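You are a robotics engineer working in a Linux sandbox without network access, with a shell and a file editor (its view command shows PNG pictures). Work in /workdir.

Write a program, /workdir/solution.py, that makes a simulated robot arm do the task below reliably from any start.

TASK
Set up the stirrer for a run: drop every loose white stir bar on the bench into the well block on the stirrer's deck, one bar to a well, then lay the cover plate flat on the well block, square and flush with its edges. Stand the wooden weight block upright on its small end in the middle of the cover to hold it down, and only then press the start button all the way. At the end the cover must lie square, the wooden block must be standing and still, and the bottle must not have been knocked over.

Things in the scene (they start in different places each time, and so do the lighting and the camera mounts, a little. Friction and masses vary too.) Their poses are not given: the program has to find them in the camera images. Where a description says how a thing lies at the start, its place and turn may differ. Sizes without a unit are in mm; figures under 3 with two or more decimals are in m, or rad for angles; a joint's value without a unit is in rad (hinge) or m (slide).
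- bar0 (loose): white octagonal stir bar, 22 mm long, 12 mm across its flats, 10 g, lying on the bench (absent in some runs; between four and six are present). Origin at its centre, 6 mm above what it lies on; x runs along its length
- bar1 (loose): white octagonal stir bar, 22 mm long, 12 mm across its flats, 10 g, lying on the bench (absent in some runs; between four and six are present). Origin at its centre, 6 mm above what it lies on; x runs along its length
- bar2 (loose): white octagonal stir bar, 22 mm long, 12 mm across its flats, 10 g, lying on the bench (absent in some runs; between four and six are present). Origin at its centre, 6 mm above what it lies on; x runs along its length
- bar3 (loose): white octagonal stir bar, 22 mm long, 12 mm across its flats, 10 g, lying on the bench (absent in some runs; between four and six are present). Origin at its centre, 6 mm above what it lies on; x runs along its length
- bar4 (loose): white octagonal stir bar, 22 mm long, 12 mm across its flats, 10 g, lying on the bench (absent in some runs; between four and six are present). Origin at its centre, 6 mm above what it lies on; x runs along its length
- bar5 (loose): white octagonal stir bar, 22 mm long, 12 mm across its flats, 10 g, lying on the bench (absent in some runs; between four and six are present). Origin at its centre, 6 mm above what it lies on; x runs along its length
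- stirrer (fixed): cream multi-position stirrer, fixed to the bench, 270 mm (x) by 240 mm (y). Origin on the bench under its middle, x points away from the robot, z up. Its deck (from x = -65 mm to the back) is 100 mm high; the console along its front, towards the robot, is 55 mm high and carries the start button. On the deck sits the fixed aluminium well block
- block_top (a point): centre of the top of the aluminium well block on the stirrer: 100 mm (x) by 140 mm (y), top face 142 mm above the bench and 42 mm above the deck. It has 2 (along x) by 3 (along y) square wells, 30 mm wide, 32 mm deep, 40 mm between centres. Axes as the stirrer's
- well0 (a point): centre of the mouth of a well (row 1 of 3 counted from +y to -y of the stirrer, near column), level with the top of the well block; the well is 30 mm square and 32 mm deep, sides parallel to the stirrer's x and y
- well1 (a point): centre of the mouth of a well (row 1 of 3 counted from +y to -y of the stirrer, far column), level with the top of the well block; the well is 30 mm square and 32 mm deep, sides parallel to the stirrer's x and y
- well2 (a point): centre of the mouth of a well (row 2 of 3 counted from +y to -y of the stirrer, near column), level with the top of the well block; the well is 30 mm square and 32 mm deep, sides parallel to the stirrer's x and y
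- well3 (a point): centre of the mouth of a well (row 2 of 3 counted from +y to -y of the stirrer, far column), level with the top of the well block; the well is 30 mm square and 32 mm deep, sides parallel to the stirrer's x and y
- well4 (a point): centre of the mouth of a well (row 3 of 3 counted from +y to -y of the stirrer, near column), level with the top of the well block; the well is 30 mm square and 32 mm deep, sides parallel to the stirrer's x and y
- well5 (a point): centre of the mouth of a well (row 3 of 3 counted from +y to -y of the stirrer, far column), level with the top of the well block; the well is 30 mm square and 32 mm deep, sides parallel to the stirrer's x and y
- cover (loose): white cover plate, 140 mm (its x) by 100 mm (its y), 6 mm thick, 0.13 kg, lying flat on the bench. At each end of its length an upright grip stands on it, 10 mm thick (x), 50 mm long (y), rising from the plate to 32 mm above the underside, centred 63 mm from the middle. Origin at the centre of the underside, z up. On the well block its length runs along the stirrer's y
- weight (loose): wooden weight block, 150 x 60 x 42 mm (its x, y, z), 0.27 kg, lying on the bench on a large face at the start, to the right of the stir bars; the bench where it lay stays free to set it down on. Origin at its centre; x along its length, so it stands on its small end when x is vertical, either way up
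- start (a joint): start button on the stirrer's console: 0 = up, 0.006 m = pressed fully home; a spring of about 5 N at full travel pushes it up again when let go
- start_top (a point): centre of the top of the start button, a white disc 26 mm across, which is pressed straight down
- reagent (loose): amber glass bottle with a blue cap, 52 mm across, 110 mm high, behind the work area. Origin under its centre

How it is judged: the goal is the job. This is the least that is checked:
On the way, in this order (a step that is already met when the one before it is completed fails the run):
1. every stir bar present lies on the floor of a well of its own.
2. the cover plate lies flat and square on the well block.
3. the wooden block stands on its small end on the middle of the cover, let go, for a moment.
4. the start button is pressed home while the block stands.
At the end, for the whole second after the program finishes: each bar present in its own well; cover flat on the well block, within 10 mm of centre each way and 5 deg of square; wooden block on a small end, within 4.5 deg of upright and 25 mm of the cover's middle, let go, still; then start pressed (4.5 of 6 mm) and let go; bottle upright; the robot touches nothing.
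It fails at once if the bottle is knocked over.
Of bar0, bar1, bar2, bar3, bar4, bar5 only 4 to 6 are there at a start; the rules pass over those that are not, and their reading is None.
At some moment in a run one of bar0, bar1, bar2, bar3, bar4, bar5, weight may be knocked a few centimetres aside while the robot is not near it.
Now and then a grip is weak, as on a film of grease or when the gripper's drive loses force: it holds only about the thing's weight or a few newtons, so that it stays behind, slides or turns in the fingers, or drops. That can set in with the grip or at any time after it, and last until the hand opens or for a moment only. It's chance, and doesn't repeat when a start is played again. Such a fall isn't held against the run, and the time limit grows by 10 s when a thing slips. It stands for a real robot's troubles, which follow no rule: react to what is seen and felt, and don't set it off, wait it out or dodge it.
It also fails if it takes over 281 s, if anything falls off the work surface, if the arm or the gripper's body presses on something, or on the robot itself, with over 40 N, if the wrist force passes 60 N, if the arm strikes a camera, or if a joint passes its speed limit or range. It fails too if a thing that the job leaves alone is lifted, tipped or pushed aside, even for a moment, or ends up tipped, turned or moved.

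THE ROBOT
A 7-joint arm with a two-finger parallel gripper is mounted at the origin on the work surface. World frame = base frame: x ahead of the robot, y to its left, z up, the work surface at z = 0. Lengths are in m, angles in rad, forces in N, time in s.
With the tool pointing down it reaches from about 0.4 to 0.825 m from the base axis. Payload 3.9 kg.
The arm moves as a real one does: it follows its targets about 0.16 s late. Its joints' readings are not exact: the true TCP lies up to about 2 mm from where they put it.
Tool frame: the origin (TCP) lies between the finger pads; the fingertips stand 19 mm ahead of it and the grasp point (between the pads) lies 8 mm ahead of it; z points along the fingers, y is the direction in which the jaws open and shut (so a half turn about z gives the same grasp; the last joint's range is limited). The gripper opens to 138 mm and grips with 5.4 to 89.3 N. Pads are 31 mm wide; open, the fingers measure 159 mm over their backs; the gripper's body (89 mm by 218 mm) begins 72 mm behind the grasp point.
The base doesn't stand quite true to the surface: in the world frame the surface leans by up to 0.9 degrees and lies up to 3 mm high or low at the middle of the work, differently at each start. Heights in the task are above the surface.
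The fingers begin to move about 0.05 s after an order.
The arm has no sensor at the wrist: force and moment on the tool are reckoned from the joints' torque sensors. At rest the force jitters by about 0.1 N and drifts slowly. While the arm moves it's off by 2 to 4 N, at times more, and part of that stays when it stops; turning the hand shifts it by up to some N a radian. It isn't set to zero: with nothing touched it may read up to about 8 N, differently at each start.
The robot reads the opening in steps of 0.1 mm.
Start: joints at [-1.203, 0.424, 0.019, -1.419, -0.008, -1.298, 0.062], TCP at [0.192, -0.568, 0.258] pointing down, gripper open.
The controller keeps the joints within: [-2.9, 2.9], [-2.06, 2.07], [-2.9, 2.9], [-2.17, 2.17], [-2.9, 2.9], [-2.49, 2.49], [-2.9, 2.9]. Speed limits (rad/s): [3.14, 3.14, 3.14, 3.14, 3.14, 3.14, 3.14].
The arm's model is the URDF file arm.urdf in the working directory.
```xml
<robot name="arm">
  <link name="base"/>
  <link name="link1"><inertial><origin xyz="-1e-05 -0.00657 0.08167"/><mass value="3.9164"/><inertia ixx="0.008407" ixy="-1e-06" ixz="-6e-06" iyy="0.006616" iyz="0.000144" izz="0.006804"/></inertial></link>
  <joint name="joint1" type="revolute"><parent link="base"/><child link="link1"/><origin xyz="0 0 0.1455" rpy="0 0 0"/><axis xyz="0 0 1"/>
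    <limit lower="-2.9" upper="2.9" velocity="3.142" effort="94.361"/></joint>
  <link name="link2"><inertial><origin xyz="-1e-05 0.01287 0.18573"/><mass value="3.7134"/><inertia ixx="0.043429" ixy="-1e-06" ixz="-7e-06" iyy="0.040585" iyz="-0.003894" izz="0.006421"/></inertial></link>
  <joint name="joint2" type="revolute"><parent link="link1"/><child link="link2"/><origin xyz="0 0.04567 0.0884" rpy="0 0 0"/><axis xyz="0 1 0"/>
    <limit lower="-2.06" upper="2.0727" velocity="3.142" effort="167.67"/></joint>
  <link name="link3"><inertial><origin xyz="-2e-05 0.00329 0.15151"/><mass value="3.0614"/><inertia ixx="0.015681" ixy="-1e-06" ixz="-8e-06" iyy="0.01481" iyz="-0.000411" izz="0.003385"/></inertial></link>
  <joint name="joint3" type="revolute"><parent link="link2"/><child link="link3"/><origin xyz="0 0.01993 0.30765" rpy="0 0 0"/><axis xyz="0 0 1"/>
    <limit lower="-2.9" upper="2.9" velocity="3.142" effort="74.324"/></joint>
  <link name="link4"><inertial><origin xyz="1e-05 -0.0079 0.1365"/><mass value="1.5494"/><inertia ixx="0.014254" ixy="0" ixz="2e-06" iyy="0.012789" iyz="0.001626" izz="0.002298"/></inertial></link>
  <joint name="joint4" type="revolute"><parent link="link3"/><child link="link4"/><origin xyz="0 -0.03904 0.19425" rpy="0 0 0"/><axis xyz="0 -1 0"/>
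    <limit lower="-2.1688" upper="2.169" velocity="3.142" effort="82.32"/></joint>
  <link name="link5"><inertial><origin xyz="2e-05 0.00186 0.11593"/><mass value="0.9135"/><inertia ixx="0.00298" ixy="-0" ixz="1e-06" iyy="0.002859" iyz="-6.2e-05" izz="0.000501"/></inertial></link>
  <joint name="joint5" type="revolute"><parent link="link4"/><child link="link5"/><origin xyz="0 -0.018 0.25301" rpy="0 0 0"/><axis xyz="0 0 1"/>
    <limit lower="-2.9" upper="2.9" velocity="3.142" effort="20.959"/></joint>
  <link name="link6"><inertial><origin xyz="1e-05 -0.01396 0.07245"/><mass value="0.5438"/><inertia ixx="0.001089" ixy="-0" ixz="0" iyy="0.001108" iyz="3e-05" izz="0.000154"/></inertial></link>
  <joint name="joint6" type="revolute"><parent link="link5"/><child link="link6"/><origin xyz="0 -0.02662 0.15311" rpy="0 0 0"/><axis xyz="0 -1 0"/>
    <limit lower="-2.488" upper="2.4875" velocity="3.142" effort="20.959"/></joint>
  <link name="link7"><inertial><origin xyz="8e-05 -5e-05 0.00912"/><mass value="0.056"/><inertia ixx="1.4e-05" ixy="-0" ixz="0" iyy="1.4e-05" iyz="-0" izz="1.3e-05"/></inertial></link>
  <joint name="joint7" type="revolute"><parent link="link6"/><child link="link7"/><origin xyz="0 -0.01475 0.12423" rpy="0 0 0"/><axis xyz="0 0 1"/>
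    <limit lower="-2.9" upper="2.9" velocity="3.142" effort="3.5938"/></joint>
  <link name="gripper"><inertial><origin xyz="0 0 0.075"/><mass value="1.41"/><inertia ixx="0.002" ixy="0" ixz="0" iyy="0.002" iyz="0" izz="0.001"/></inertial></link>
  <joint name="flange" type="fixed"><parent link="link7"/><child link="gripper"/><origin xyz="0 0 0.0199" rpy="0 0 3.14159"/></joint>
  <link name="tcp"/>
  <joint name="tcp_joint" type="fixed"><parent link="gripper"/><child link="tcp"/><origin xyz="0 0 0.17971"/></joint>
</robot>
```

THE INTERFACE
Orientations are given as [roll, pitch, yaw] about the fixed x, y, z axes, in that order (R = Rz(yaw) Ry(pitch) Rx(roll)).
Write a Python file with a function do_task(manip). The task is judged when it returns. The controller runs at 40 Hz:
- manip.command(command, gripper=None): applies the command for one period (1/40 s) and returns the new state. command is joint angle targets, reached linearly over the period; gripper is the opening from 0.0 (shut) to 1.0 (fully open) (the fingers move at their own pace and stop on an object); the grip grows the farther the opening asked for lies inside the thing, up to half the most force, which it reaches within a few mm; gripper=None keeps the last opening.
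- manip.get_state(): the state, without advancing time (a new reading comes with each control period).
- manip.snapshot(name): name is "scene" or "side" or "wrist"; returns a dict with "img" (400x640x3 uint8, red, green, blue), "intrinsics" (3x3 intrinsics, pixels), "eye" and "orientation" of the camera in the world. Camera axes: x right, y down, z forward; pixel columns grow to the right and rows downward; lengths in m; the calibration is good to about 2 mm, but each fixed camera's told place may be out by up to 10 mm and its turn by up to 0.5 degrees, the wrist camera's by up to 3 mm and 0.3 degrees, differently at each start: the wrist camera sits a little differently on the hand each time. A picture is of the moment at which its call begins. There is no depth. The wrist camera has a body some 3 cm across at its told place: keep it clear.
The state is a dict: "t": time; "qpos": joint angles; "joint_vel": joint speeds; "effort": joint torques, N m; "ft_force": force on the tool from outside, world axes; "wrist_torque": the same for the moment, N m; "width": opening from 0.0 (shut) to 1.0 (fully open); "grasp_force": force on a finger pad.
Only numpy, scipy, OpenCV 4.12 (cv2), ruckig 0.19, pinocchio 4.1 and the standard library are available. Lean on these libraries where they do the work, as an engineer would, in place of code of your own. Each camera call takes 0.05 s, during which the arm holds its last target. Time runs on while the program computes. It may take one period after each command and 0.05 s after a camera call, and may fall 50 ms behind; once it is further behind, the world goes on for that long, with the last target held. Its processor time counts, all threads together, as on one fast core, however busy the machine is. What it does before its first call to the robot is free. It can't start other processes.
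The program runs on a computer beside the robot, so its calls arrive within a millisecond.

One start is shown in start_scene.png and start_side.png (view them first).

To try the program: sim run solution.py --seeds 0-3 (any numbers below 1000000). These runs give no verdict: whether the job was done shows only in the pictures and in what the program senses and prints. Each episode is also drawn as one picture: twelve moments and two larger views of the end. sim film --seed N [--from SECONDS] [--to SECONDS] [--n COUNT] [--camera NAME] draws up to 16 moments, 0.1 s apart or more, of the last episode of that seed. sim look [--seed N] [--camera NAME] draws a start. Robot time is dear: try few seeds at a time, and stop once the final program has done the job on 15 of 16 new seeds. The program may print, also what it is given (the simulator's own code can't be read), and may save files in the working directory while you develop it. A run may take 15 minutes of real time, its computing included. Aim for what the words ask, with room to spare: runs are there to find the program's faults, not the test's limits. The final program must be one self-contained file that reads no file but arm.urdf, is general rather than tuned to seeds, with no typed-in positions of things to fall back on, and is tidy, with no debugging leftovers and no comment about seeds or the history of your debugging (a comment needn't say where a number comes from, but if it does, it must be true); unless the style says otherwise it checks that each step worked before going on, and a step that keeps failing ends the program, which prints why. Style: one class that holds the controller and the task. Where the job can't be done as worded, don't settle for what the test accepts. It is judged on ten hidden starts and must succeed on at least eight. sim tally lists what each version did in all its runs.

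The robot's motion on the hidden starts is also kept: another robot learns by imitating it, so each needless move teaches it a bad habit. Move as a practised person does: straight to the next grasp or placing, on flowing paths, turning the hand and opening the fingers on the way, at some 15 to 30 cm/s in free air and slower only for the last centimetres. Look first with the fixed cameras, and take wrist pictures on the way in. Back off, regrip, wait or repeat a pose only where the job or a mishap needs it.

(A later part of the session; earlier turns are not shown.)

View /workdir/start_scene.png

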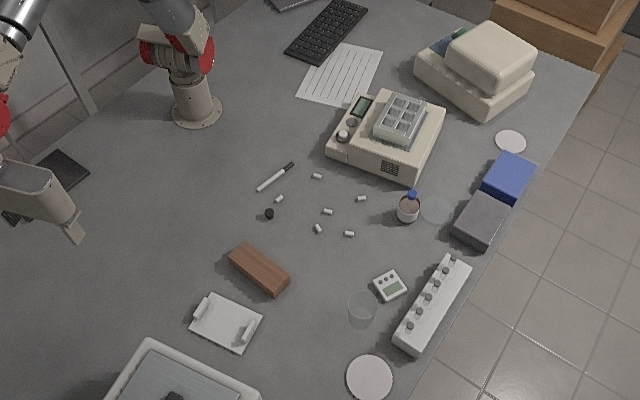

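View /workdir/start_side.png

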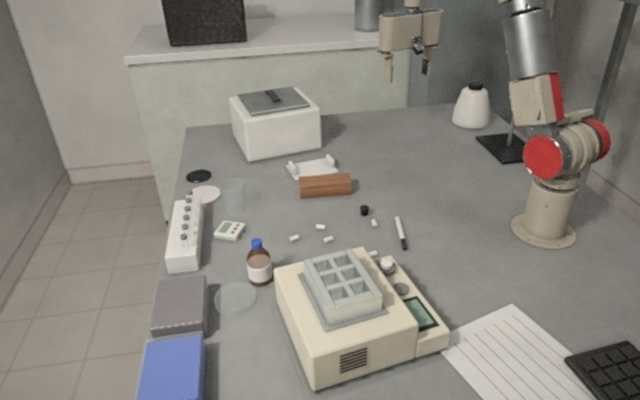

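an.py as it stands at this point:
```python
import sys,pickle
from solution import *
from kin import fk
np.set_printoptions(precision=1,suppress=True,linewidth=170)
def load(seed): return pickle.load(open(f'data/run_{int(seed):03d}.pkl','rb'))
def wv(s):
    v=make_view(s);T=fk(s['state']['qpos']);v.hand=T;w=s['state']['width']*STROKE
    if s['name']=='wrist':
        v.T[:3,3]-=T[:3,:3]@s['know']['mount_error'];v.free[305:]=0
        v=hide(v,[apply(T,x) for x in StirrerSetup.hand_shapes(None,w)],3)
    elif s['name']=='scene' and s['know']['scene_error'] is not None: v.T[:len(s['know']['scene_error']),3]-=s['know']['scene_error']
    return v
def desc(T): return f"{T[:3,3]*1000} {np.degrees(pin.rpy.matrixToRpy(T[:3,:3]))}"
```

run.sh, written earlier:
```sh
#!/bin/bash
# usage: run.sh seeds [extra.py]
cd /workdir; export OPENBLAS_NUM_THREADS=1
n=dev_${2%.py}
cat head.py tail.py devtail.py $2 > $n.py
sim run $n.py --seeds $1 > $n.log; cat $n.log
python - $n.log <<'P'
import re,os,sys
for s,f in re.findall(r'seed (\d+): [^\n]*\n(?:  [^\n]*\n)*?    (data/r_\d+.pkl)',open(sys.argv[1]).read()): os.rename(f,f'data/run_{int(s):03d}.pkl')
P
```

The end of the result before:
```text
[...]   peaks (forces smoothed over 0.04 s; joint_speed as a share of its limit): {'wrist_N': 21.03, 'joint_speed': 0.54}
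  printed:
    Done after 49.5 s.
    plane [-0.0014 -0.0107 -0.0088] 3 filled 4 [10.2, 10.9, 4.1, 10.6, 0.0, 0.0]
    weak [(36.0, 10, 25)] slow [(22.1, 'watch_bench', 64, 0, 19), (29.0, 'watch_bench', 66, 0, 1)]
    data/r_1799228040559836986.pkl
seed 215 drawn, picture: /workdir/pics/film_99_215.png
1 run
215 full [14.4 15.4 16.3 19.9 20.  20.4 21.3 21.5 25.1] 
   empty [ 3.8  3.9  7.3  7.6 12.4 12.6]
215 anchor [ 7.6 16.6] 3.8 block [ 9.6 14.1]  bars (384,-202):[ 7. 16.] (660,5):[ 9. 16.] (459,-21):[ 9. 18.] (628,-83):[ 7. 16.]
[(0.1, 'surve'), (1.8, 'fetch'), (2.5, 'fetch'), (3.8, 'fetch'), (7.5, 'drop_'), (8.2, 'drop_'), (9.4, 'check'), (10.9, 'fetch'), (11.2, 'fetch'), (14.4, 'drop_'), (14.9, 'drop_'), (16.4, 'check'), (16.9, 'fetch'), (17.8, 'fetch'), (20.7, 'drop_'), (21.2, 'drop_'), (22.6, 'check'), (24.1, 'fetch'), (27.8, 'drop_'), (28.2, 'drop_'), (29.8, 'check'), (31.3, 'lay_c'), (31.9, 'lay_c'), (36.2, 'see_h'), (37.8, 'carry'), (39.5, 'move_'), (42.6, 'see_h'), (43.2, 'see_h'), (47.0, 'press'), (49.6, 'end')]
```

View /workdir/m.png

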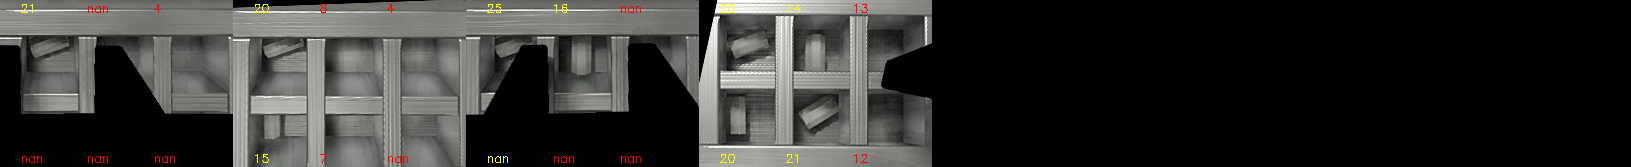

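```bash
cd /workdir && awk 'length>120' solution.py; cat > val.sh <<'E'
#!/bin/bash
cd /workdir; sim run solution.py --seeds $1 | grep -v drawn | tee val_$1.log
python - val_$1.log <<'P'
import re,sys,subprocess,cv2,numpy as np
log=open(sys.argv[1]).read();rows=[];seeds=[]
for s,T in re.findall(r'seed (\d+): [^\n]*?([\d.]+) s',log):
    T=float(T);seeds.append(s)
    out=subprocess.run(f'sim film --seed {s} --from {T-25.4:.1f} --to {T-20.6:.1f} --n 9 --camera wrist',shell=True,capture_output=True,text=True).stdout
    x=cv2.imread(out.split()[-1]);t=[x[i:i+300,j:j+400] for i in(0,300,600) for j in(0,400,800)]
    c=[((a[:200,:,2].astype(int)-a[:200,:,0]>10)&(abs(a[:200,:,2].astype(int)-a[:200,:,1])<12)).mean() for a in t]
    rows.append(np.hstack([cv2.resize(t[k][:260,30:370],None,fx=1.3,fy=1.3,interpolation=cv2.INTER_CUBIC) for k in sorted(np.argsort(c)[-4:])]))
cv2.imwrite('m.png',np.vstack(rows));subprocess.run(['python','ends.py']+seeds)
P
E
md5sum solution.py; ./val.sh 216-219
```

View /workdir/m0.png

View /workdir/m.png

```text
43149f6361b3a2d944f3e0098b3180d7  solution.py
seed 216: ran (65.79 s, 0.17 s of it while the program computed)
  peaks (forces smoothed over 0.04 s; joint_speed as a share of its limit): {'wrist_N': 15.61, 'joint_speed': 0.57}
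  printed:
    22.4 s, load_bar: the bar is not where it seemed to be
    24.6 s, load_bar: the bar is not where it seemed to be
    Done after 64.5 s.
seed 217: ran (52.68 s)
  peaks (forces smoothed over 0.04 s; joint_speed as a share of its limit): {'wrist_N': 17.74, 'joint_speed': 0.4}
  printed:
    Done after 51.4 s.
seed 218: ran (51.49 s, 0.12 s of it while the program computed)
  peaks (forces smoothed over 0.04 s; joint_speed as a share of its limit): {'wrist_N': 17.59, 'joint_speed': 0.49}
  printed:
    Done after 50.2 s.
seed 219: ran (69.58 s, 0.05 s of it while the program computed)
  peaks (forces smoothed over 0.04 s; joint_speed as a share of its limit): {'wrist_N': 17.21, 'joint_speed': 0.54}
  printed:
    25.4 s, load_bar: the bar slipped
    35.4 s, load_bar: the bar slipped
    Done after 68.3 s.
4 run
```

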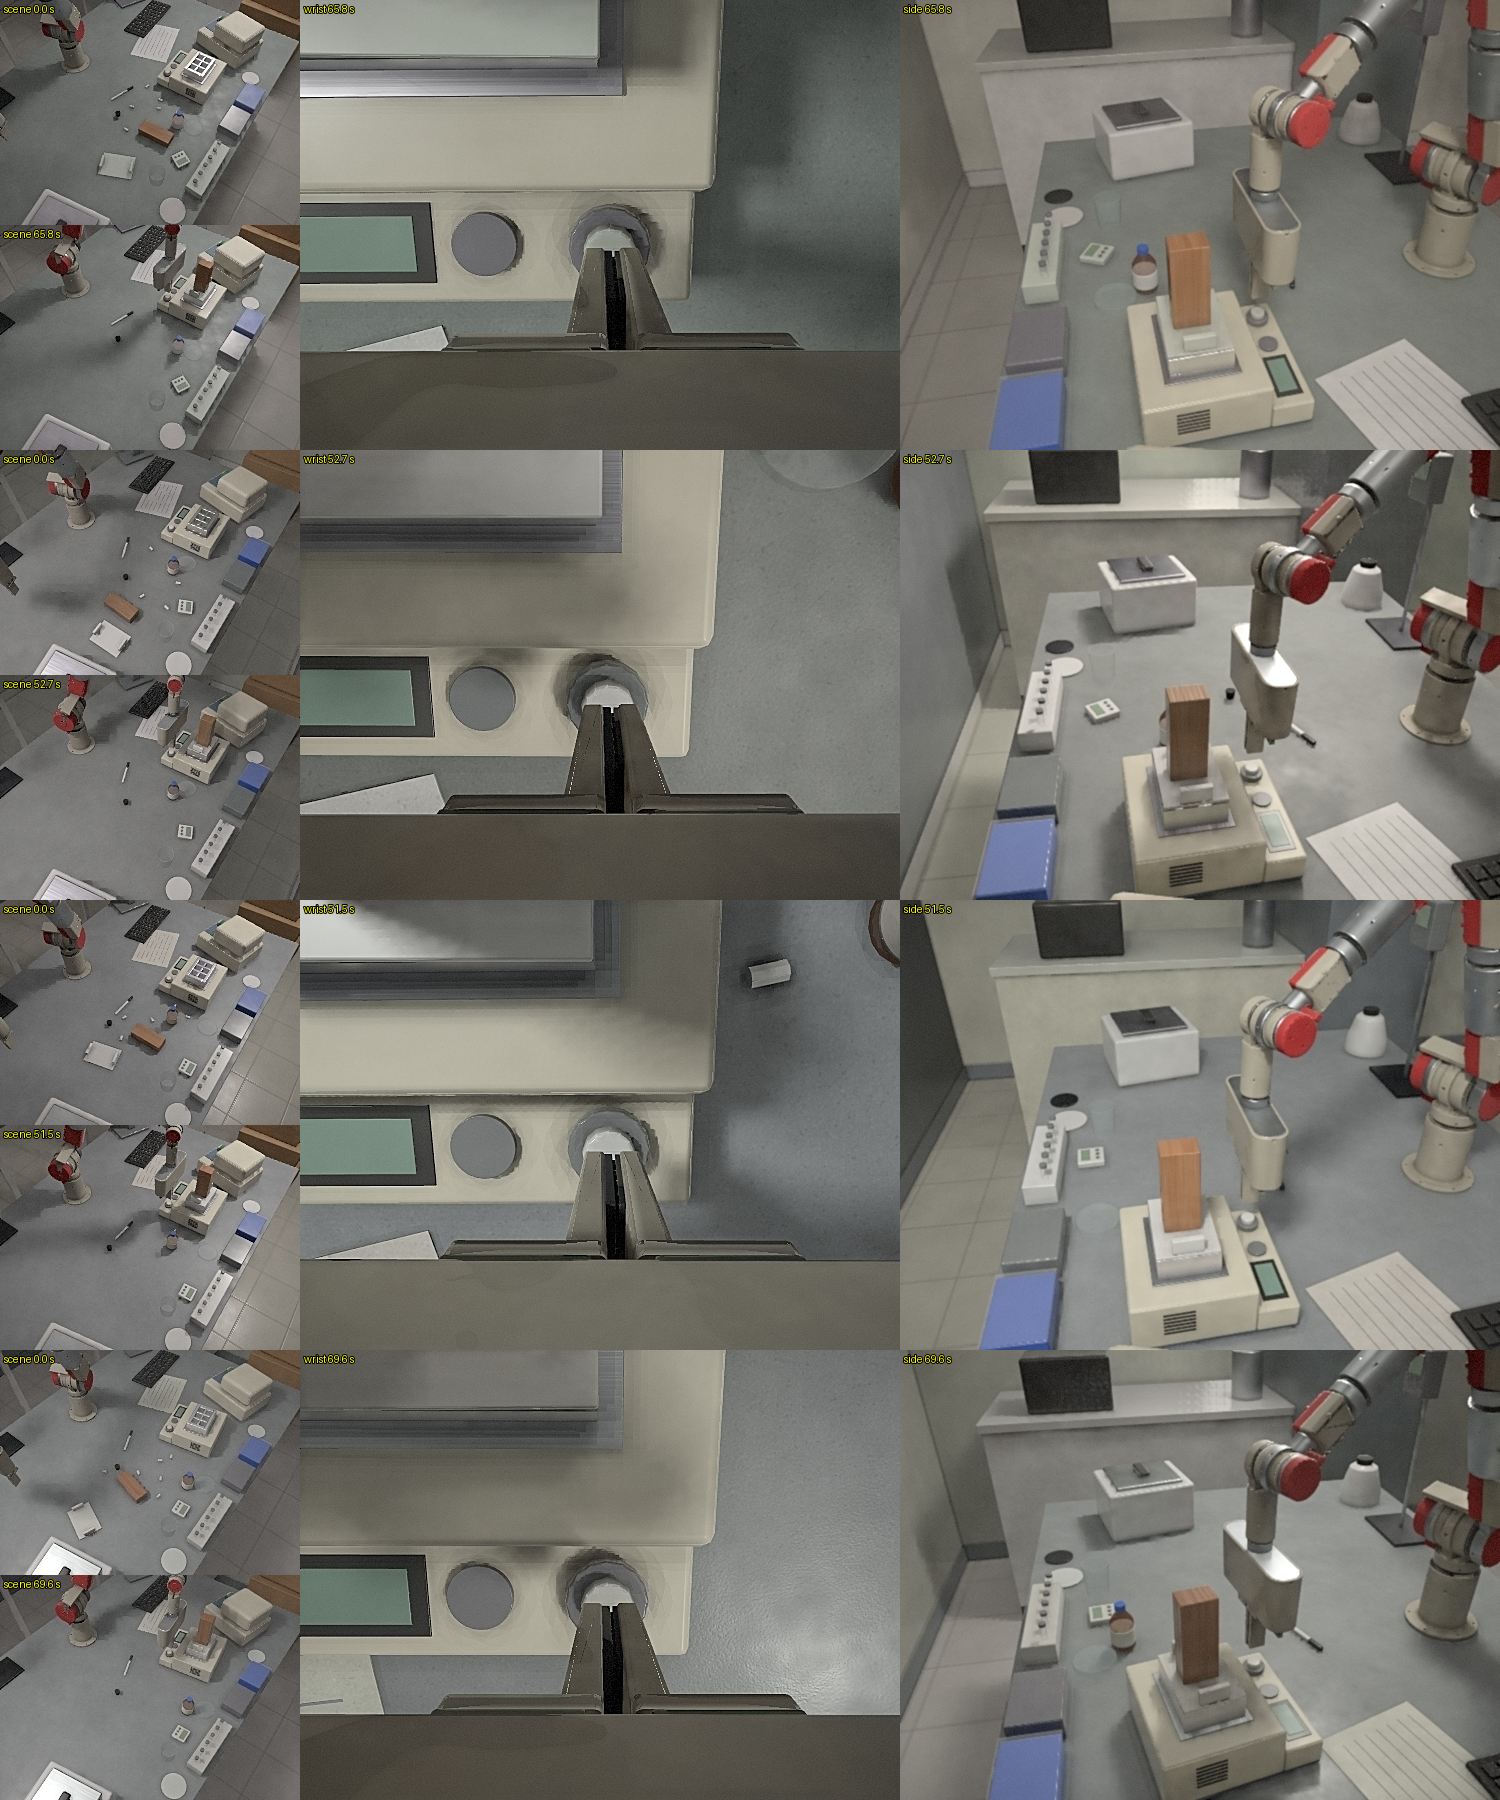

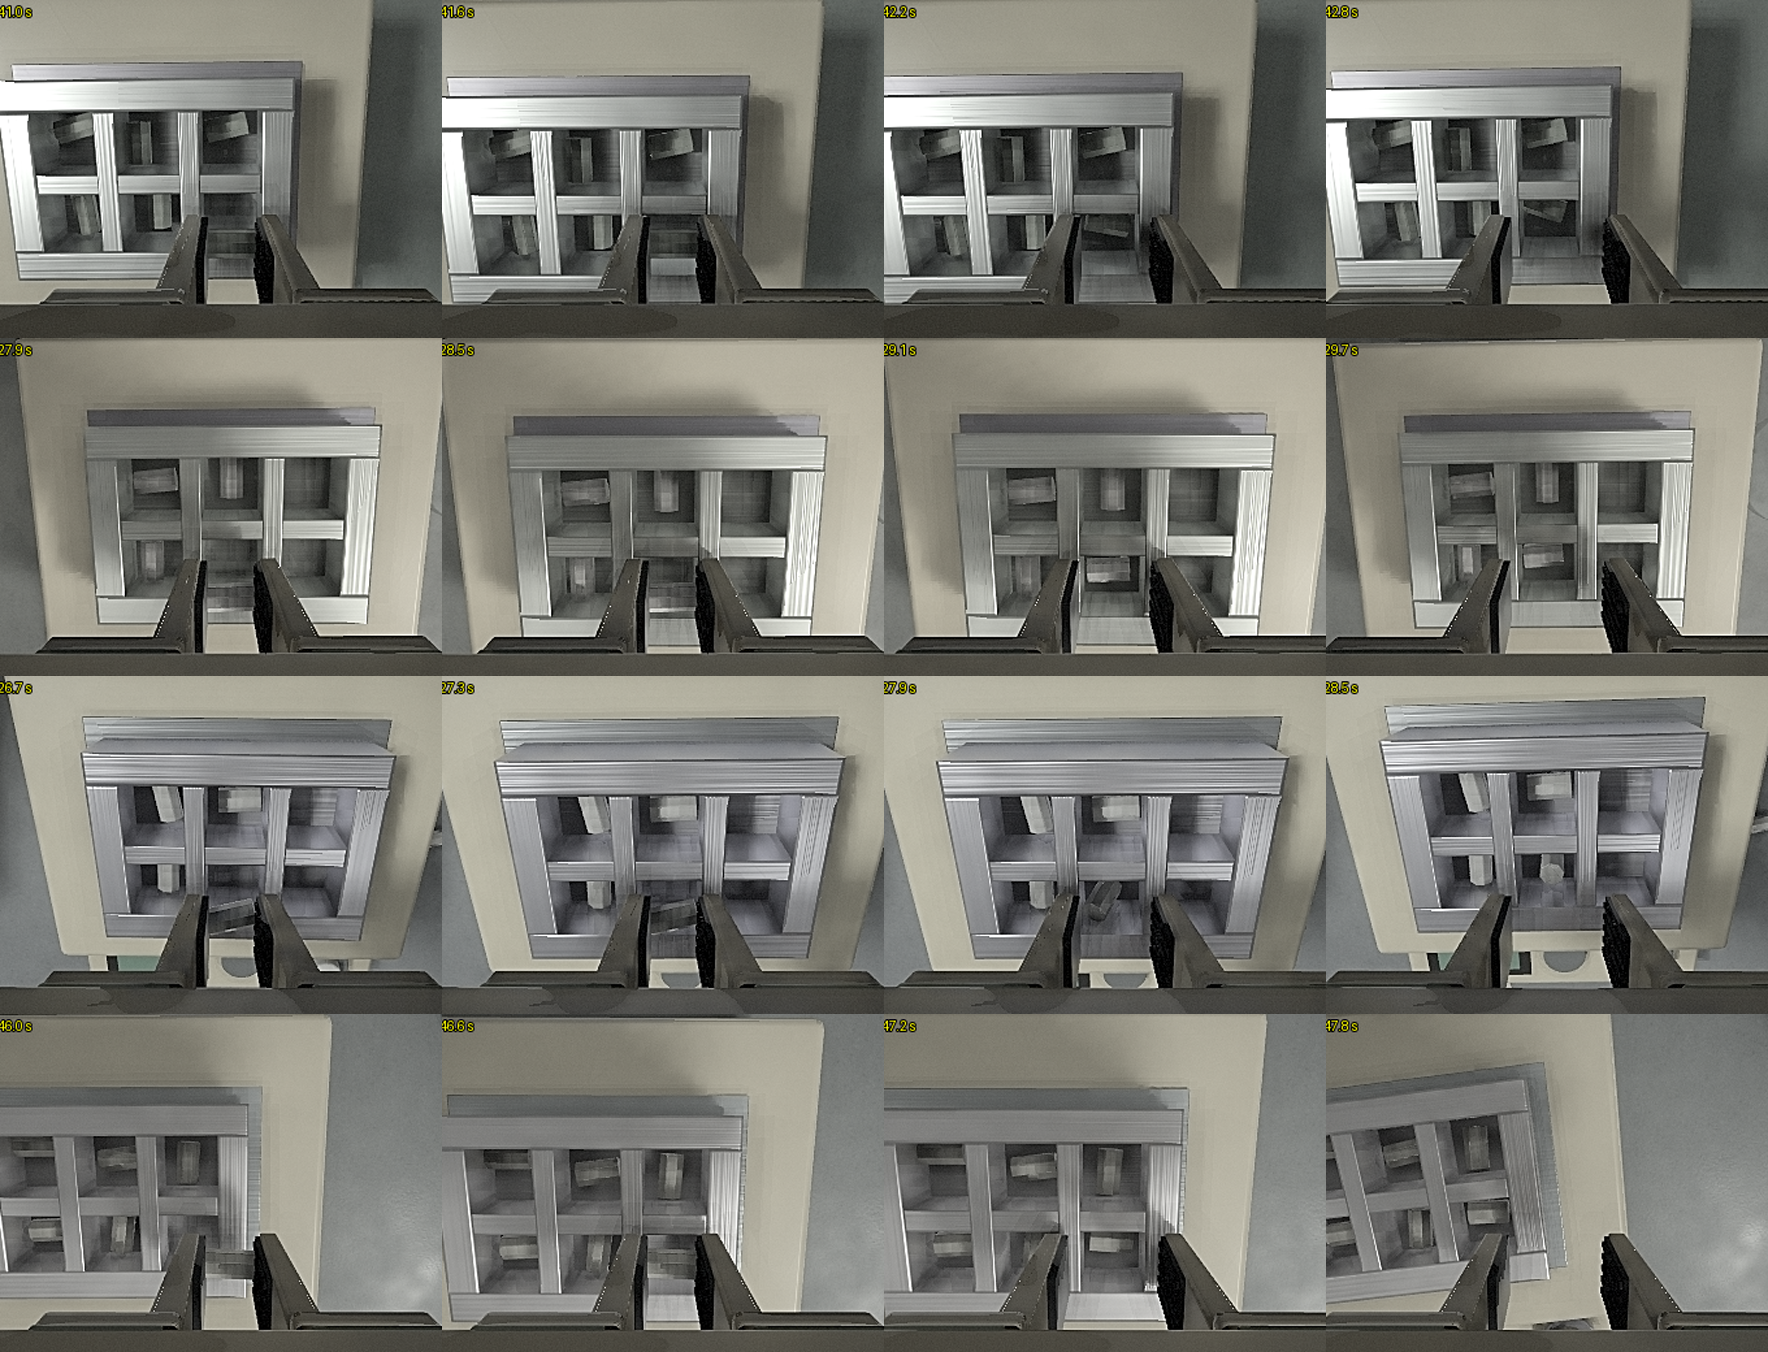

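```bash
cd /workdir && export OPENBLAS_NUM_THREADS=1; ./run.sh 216,218 rel.py | grep -v "^      "; python - <<'E'
from an import *
r=load(218);ims=[]
for s in r['shots']:
    k=s['know']
    if s['who']=='survey' or s['name']!='wrist': continue
    v=wv(s);p=pose_of(v.hand);below=v.T[:2,3]+v.T[2,3]*v.T[:2,2]
    print(round(s['state']['t'],1),s['who'],p[:3]*1000,np.degrees(p[3:]),'known',[(b[:2,3]*1000).round() for b in k['bars']],'found',[(b[:2,3]*1000).round() for b in find_bars(v,(frame((*below,0)),(.5,.5)),.00125,False)])
    x=cv2.resize(s['img'][:,:,::-1],(320,200));cv2.putText(x,f"{s['state']['t']:.1f} {s['who']}",(0,190),0,.5,(0,255,255));ims.append(x)
print(desc(k['block']),desc(k['bottle']))
ims+=[ims[0]*0]*(-len(ims)%5)
cv2.imwrite('m.png',np.vstack([np.hstack(ims[i:i+5]) for i in range(0,len(ims),5)]))
cv2.imwrite('m0.png',np.hstack([r['shots'][i]['img'][:,:,::-1] for i in(0,1)]))
E
```

View /workdir/m.png

View /workdir/m0.png

```text
seed 216: ran (55.0 s, 0.15 s of it while the program computed)
  peaks (forces smoothed over 0.04 s; joint_speed as a share of its limit): {'wrist_N': 11.15, 'joint_speed': 0.57}
  printed:
    24.2 s, load_bar: the bar is not where it seemed to be
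    shift -0.8
    heights [140.4 140.3 140.5 139.9 140.5 141.4 140.3 140.5 140.4]
    el.py", line 1499, in move_weight
    RuntimeError: enough
    
    plane [ 0.0009 -0.0025 -0.0083] 2 filled 6 [15.4, 13.2, 15.7, 12.4, 14.6, 11.9]
    weak [(4.1, 22, 27)] slow [(14.1, 'watch_bench', 60, 0, 26), (23.2, 'fetch_bar', 68, 0, 2), (24.3, 'watch_bench', 144, 0, 17)]
    data/r_1799228341506834737.pkl
seed 218: ran (40.2 s)
  peaks (forces smoothed over 0.04 s; joint_speed as a share of its limit): {'wrist_N': 9.88, 'joint_speed': 0.5}
  printed:
    heights [139.2 139.  137.8 137.8 137.9]
    el.py", line 1499, in move_weight
    RuntimeError: enough
    
    plane [-0.0013 -0.0025 -0.0091] 2 filled 4 [19.9, 23.1, 17.6, 20.3, 0.0, 0.0]
    weak [] slow [(14.7, 'watch_bench', 132, 0, 55), (21.4, 'watch_bench', 92, 0, 47), (23.1, 'fetch_bar', 68, 0, 10), (24.6, 'fetch_bar', 60, 0, 10)]
    data/r_1799228329630351162.pkl
seed 216 drawn, picture: /workdir/pics/film_105_216.png
seed 218 drawn, picture: /workdir/pics/film_105_218.png
2 run
2.1 fetch_bar [ 423.  -253.9  157.9] [12.3 -0.3] known [array([ 464., -196.]), array([406., -97.]), array([525., -32.]), array([659.,  77.])] found [array([ 471., -212.]), array([ 413., -113.])]
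6.2 drop_bar [606.6 206.5 180.9] [81.1 -0.1] known [array([ 413., -113.]), array([532., -48.]), array([666.,  60.])] found []
6.8 drop_bar [631.9 293.4 175.1] [92.3 -0.1] known [array([ 413., -113.]), array([532., -48.]), array([666.,  60.])] found []
7.8 at_release [635.  291.2 161.4] [92.1  0. ] known [array([ 413., -113.]), array([532., -48.]), array([666.,  60.])] found []
8.8 check_well [624.2 258.8 178.2] [89.9 -0.1] known [array([ 413., -113.]), array([532., -48.]), array([666.,  60.])] found [array([581., 245.]), array([641., 272.])]
10.0 fetch_bar [541.3 -30.9 132.7] [69.2  0. ] known [array([ 413., -113.]), array([532., -48.]), array([666.,  60.])] found [array([533., -48.])]
13.2 drop_bar [578.7 218.4 177.9] [87.7  0.1] known [array([ 413., -113.]), array([666.,  60.])] found []
13.7 drop_bar [591.9 290.3 174.6] [92.5 -0.1] known [array([ 413., -113.]), array([666.,  60.])] found []
14.4 at_release [594.7 289.  161.5] [92.2 -0. ] known [array([ 413., -113.]), array([666.,  60.])] found []
15.4 check_well [583.5 257.4 178.4] [82.5 -0.2] known [array([464., -95.]), array([666.,  60.])] found []
16.8 fetch_bar [479.9 -63.2 134.8] [-2.6 -0.7] known [array([464., -95.]), array([666.,  60.])] found []
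17.1 fetch_bar [469.4 -95.2  88.4] [-11.4  -0.7] known [array([666.,  60.]), array([464., -95.])] found [array([463., -95.])]
19.9 drop_bar [592.8 171.3 176.3] [-0.4  0.2] known [array([666.,  60.])] found [array([663.,  62.])]
20.5 drop_bar [632.6 254.6 173.9] [ 2.7 -0. ] known [array([666.,  60.])] found [array([663.,  62.])]
21.2 at_release [637.1 252.2 161.8] [ 2.2 -0. ] known [array([666.,  60.])] found [array([663.,  62.])]
21.9 check_well [634.  249.7 170.4] [4.4 0.8] known [array([666.,  60.])] found [array([663.,  62.])]
23.0 fetch_bar [669.2  71.8 135.1] [74.8 12.9] known [array([663.,  61.])] found [array([666.,  62.])]
23.3 fetch_bar [671.3  60.   88.8] [80.  13.9] known [array([665.,  61.])] found [array([665.,  62.])]
23.5 fetch_bar [670.5  59.2  60.5] [81.2 14. ] known [array([665.,  62.])] found [array([665.,  63.])]
24.6 fetch_bar [672.4  76.4 112.2] [82.2  7.6] known [array([665.,  62.])] found [array([665.,  62.])]
24.8 fetch_bar [668.7  75.9  81. ] [82.2  7.8] known [array([665.,  62.])] found [array([665.,  62.])]
28.6 drop_bar [631.4 184.5 183.7] [31.9  7.5] known [] found []
29.2 drop_bar [609.5 253.  182.5] [2.9 7.5] known [] found []
29.7 at_release [609.9 251.5 162.9] [2.1 8. ] known [] found [array([602., 242.])]
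30.4 check_well [606.7 246.9 168.8] [1.7 8.6] known [] found [array([603., 245.])]
32.6 lay_cover [ 439.7 -224.1  180.8] [-60.8   1.4] known [] found []
32.9 lay_cover [ 412.8 -298.5  157.4] [-70.7   0.3] known [] found []
37.0 see_held [563.  136.7 196.1] [-6.7  0.1] known [] found []
38.7 carry_cover [613.2 186.9 169.1] [2.1 0.9] known [] found [array([578.,  80.])]
38.8 end [615.1 187.  181.5] [2.1 0.6] known [] found []
[615.4 251.4 137.9] [-0.   0.   2.1] [611.5   0.3  -0.8] [ 0. -0.  0.]
```

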